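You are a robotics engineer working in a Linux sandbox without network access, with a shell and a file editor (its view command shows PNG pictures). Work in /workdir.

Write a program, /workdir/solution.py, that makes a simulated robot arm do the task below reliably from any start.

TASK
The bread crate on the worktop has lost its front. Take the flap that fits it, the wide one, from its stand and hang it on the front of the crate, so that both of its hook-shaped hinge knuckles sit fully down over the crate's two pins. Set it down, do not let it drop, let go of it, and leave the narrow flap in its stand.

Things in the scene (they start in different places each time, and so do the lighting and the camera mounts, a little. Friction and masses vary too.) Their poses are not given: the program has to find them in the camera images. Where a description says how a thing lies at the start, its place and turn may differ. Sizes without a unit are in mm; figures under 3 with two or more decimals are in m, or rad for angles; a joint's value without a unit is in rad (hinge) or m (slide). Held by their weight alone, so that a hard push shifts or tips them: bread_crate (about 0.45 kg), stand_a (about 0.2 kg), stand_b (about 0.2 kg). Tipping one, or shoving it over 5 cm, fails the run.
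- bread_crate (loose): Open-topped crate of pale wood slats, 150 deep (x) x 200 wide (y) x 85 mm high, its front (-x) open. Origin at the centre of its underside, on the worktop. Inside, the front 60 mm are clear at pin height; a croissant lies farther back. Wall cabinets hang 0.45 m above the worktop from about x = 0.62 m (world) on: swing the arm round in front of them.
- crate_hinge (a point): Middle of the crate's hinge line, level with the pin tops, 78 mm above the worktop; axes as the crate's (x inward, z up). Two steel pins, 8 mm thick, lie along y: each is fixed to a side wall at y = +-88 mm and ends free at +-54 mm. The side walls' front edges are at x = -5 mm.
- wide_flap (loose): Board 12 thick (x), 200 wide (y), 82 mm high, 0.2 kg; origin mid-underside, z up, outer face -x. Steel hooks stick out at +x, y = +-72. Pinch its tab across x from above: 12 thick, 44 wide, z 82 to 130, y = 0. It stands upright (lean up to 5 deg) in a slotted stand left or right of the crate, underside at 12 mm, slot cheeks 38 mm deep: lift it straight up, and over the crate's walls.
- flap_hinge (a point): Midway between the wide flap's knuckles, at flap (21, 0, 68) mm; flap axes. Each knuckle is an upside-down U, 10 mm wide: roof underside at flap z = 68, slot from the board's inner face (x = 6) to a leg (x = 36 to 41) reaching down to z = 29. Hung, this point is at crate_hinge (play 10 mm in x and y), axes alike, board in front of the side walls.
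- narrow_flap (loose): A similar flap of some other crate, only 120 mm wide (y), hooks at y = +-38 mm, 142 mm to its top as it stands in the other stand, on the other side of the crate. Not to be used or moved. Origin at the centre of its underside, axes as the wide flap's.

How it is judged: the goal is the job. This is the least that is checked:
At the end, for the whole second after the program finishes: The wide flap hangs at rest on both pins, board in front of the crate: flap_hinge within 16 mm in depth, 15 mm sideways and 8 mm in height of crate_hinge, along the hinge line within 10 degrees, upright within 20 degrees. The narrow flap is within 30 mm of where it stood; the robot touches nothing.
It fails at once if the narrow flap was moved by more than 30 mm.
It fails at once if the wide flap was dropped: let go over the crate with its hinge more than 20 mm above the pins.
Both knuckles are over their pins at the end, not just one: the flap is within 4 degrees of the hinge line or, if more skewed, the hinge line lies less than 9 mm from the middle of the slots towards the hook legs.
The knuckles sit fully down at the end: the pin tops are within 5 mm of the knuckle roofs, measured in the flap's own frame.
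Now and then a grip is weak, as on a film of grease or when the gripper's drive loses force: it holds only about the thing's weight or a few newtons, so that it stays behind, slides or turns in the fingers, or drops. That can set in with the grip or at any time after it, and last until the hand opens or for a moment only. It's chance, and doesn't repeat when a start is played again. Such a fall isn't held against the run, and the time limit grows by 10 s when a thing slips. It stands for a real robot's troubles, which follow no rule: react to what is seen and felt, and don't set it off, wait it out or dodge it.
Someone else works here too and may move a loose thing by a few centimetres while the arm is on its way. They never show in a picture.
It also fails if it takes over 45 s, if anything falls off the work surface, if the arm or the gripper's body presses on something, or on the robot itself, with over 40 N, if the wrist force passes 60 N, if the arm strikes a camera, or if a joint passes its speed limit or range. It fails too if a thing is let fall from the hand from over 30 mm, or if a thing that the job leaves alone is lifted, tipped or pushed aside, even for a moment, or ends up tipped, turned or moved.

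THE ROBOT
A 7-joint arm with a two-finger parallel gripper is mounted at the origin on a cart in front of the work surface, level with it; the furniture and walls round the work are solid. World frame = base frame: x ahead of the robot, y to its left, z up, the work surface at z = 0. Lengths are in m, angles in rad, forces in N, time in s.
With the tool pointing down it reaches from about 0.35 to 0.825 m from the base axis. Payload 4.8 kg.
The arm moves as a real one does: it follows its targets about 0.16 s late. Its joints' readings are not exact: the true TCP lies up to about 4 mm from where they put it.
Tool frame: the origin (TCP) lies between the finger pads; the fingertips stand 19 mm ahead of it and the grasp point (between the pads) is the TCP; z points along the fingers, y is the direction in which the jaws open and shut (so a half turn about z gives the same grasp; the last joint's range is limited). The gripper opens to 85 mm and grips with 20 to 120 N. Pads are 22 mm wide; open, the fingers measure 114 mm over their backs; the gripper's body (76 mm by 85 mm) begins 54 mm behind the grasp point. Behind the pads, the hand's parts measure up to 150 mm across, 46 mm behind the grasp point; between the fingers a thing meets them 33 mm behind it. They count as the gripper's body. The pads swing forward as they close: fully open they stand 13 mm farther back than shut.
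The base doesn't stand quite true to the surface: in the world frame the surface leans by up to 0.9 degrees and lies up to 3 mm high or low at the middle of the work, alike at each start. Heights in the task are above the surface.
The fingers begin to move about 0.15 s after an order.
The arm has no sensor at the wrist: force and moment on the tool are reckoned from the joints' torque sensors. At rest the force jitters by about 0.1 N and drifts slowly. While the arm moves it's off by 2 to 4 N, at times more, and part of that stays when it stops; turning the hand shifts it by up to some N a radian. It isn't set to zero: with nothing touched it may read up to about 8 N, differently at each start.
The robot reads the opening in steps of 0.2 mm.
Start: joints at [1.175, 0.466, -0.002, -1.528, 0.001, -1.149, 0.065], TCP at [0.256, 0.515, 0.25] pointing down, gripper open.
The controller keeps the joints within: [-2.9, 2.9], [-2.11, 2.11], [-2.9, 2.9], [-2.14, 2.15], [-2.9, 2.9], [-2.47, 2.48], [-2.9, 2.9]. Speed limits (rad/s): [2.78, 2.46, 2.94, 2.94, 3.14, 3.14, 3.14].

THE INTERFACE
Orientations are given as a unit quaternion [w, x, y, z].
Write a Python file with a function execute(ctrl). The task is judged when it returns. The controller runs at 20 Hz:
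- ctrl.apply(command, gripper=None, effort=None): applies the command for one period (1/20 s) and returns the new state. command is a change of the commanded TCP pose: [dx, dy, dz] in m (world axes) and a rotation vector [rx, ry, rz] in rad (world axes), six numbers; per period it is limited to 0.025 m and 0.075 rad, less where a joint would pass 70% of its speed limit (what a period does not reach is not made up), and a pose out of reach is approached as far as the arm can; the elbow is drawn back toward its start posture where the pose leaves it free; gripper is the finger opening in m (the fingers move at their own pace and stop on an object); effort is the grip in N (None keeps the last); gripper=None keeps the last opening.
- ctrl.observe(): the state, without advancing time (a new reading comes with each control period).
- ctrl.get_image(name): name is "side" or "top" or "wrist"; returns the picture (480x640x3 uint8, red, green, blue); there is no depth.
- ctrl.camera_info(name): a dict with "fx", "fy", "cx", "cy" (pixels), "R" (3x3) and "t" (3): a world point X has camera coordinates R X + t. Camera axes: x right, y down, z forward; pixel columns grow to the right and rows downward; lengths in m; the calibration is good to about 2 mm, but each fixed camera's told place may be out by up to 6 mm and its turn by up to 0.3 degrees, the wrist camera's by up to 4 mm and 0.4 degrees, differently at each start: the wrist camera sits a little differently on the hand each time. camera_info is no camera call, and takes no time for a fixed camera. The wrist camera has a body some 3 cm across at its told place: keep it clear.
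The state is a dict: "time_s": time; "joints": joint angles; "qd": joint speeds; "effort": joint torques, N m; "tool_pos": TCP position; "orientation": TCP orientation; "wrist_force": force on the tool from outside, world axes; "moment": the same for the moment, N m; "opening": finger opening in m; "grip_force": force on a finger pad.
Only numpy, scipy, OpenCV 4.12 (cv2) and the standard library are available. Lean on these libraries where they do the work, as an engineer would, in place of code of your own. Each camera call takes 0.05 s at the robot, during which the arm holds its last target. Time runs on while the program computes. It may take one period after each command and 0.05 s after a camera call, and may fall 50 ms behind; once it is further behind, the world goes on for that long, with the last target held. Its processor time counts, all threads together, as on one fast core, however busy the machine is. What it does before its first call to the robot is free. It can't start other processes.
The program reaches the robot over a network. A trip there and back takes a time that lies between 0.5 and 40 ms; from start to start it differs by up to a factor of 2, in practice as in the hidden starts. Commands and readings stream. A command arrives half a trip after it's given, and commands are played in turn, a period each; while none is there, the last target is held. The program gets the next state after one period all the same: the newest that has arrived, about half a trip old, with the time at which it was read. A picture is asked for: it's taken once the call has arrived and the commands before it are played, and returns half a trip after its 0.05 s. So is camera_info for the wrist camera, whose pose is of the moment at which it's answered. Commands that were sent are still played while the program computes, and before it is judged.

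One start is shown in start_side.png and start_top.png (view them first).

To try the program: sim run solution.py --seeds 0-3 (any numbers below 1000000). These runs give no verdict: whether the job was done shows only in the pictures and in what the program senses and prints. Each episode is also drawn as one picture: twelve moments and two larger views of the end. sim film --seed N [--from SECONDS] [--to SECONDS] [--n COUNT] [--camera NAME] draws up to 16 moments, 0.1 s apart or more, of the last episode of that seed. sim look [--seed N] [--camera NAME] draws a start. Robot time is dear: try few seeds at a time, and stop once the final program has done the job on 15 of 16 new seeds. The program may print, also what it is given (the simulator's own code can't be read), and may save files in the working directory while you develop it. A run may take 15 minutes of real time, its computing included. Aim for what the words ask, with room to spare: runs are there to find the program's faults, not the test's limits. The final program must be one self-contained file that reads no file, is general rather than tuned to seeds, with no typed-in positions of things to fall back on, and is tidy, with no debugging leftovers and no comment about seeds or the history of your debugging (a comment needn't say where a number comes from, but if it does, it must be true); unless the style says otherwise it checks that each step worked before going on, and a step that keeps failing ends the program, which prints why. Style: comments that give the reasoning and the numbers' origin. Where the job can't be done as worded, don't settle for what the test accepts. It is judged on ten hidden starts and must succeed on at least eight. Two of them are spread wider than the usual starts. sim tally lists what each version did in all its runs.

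View /workdir/start_side.png

View /workdir/start_top.png

```bash
cd /workdir; ls -la; sim --help; sim run --help; sim look --help; sim film --help; nproc; python3 -c "import cv2,scipy,sys;print(sys.version,scipy.__version__)"
```

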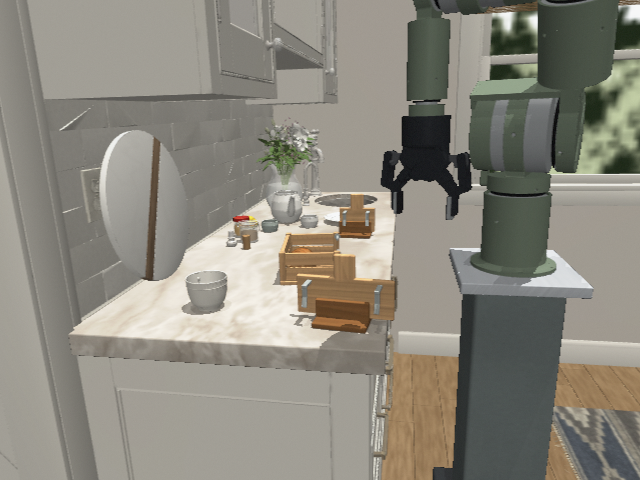

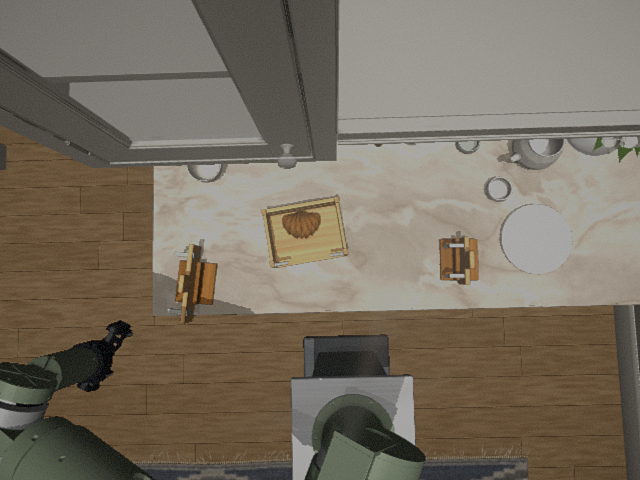

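```text
total 888
drwxr-xr-x  3 agent agent   4096 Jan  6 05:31 .
drwxr-xr-x 23 root  root    4096 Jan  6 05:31 ..
drwxr-xr-x  2 agent agent   4096 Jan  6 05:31 pics
-rw-r--r--  1 agent agent 390023 Jan  1  1970 start_side.png
-rw-r--r--  1 agent agent 500823 Jan  1  1970 start_top.png
usage: sim [-h] {run,look,film,tally} ...

positional arguments:
  {run,look,film,tally}

options:
  -h, --help            show this help message and exit
usage: sim run [-h] [--seeds SEEDS] [--film] program

positional arguments:
  program

options:
  -h, --help     show this help message and exit
  --seeds SEEDS
  --film
usage: sim look [-h] [--seed SEED] [--camera CAMERA]

options:
  -h, --help       show this help message and exit
  --seed SEED
  --camera CAMERA
usage: sim film [-h] [--seed SEED] [--from START] [--to STOP] [--n N]
                [--camera CAMERA]

options:
  -h, --help       show this help message and exit
  --seed SEED
  --from START
  --to STOP
  --n N
  --camera CAMERA
4
3.13.15 (main, Aug  5 2026, 12:25:43) [GCC 15.3.0] 1.16.1
```

```bash
cd /workdir; for s in 0 1 2 3 4 5; do sim look --seed $s --camera top; done; sim look --seed 0 --camera wrist; ls pics; sim tally
```

```text
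picture: /workdir/pics/look_1.png
picture: /workdir/pics/look_2.png
picture: /workdir/pics/look_3.png
picture: /workdir/pics/look_4.png
picture: /workdir/pics/look_5.png
picture: /workdir/pics/look_6.png
picture: /workdir/pics/look_7.png
look_1.png
look_2.png
look_3.png
look_4.png
look_5.png
look_6.png
look_7.png
no runs yet
```

```bash
cd /workdir; python3 -c "
import cv2,numpy as np
I=[cv2.imread(f'pics/look_{i}.png') for i in range(1,8)]
print([i.shape for i in I])
cv2.imwrite('m.png',np.vstack([np.hstack(I[0:3]),np.hstack(I[3:6])]))"
```

View /workdir/m.png

View /workdir/pics/look_7.png

```text
[(480, 640, 3), (480, 640, 3), (480, 640, 3), (480, 640, 3), (480, 640, 3), (480, 640, 3), (480, 640, 3)]
```

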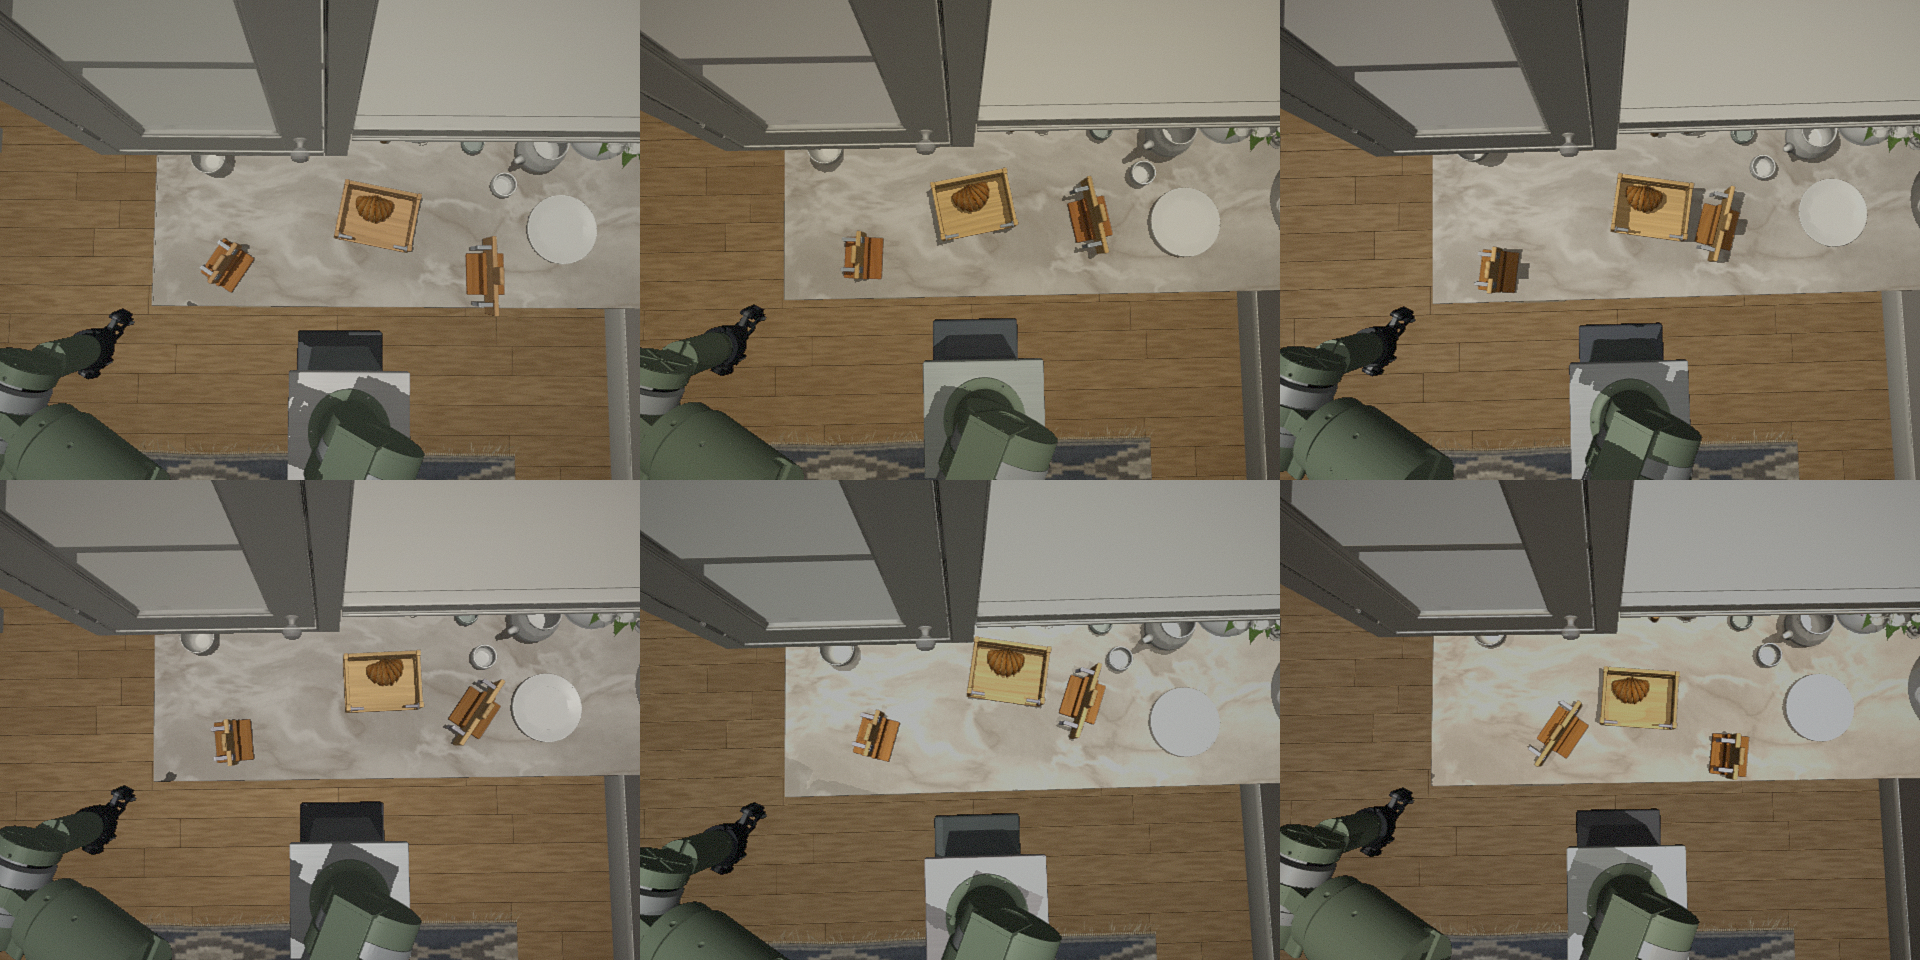

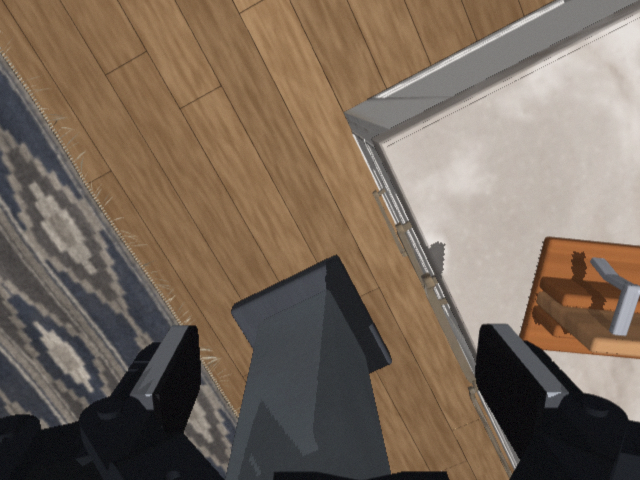

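```bash
cd /workdir; mkdir -p d; cat > p0.py <<'E'
import numpy as np, pickle, cv2, os
from scipy.spatial.transform import Rotation as Ro
def execute(ctrl):
    np.set_printoptions(precision=4,suppress=True)
    s=ctrl.observe(); print(s)
    D={}
    for n in ('top','side','wrist'):
        ci=ctrl.camera_info(n); D[n]=(ctrl.get_image(n),ci)
        R=np.array(ci['R']);t=np.array(ci['t']);print(n,ci,-R.T@t)
    q=s['orientation'];Rt=Ro.from_quat(q,scalar_first=True).as_matrix()
    print(Rt);print('cam in tool',Rt.T@(-R.T@t-s['tool_pos']),Rt.T@R.T)
    k=len(os.listdir('d'))
    pickle.dump(D,open(f'd/s{k}.pkl','wb'))
E
sim run p0.py --seeds 0; ls d
```

```text
seed 0: ran (1.47 s)
  peaks (forces smoothed over 0.04 s; joint_speed as a share of its limit): {'wrist_N': 0.03, 'joint_speed': 0.0}
  printed:
    {'time_s': 0.0, 'joints': array([ 1.1754,  0.4662, -0.0015, -1.5282,  0.0009, -1.1487,  0.0646]), 'qd': array([-0.0036, -0.0015, -0.0029, -0.0003,  0.0016,  0.0056,  0.0007]), 'effort': array([  1.1573, -75.2125,  -4.1585,  37.7666,  -0.9091,  -0.7252,
            -0.0895]), 'tool_pos': array([0.2559, 0.5144, 0.2496]), 'orientation': array([ 0.0004,  0.8501,  0.5266, -0.0007]), 'wrist_force': array([ 1.7461,  1.5198, -2.4285]), 'moment': array([ 0.1796, -0.3828, -0.111 ]), 'grip_force': 0.0, 'opening': 0.085408}
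    top {'fx': 515.3060792339969, 'fy': 515.3060792339969, 'cx': 325.30359341630054, 'cy': 229.56633919856685, 'R': array([[ 0.0027, -1.    ,  0.0023],
           [-0.9955, -0.0029, -0.095 ],
           [ 0.095 , -0.002 , -0.9955]]), 't': array([0.0633, 0.5275, 1.3442])} [0.3972 0.0675 1.3881]
    side {'fx': 480.35727945942153, 'fy': 480.35727945942153, 'cx': 317.01099817570383, 'cy': 241.47647638558544, 'R': array([[-0.9846, -0.1738, -0.0209],
           [-0.0221,  0.2418, -0.9701],
           [ 0.1736, -0.9546, -0.2419]]), 't': array([0.5043, 0.0776, 1.3018])} [0.2722 1.3116 0.4007]
    wrist {'fx': 467.317746168693, 'fy': 467.317746168693, 'cx': 310.5033666970273, 'cy': 237.75915518089496, 'R': array([[ 0.8953, -0.4454, -0.0007],
           [-0.4269, -0.8586,  0.2839],
           [-0.127 , -0.2538, -0.9589]]), 't': array([0.0084, 0.5146, 0.5399])} [0.2807 0.5826 0.3716]
    [[ 0.4455  0.8953 -0.0007]
     [ 0.8953 -0.4455 -0.0014]
     [-0.0016 -0.     -1.    ]]
    cam in tool [ 0.072  -0.0082 -0.1221] [[ 0.0001 -0.9593 -0.2824]
     [ 1.      0.0002 -0.0006]
     [ 0.0007 -0.2824  0.9593]]
1 run
s0.pkl
```

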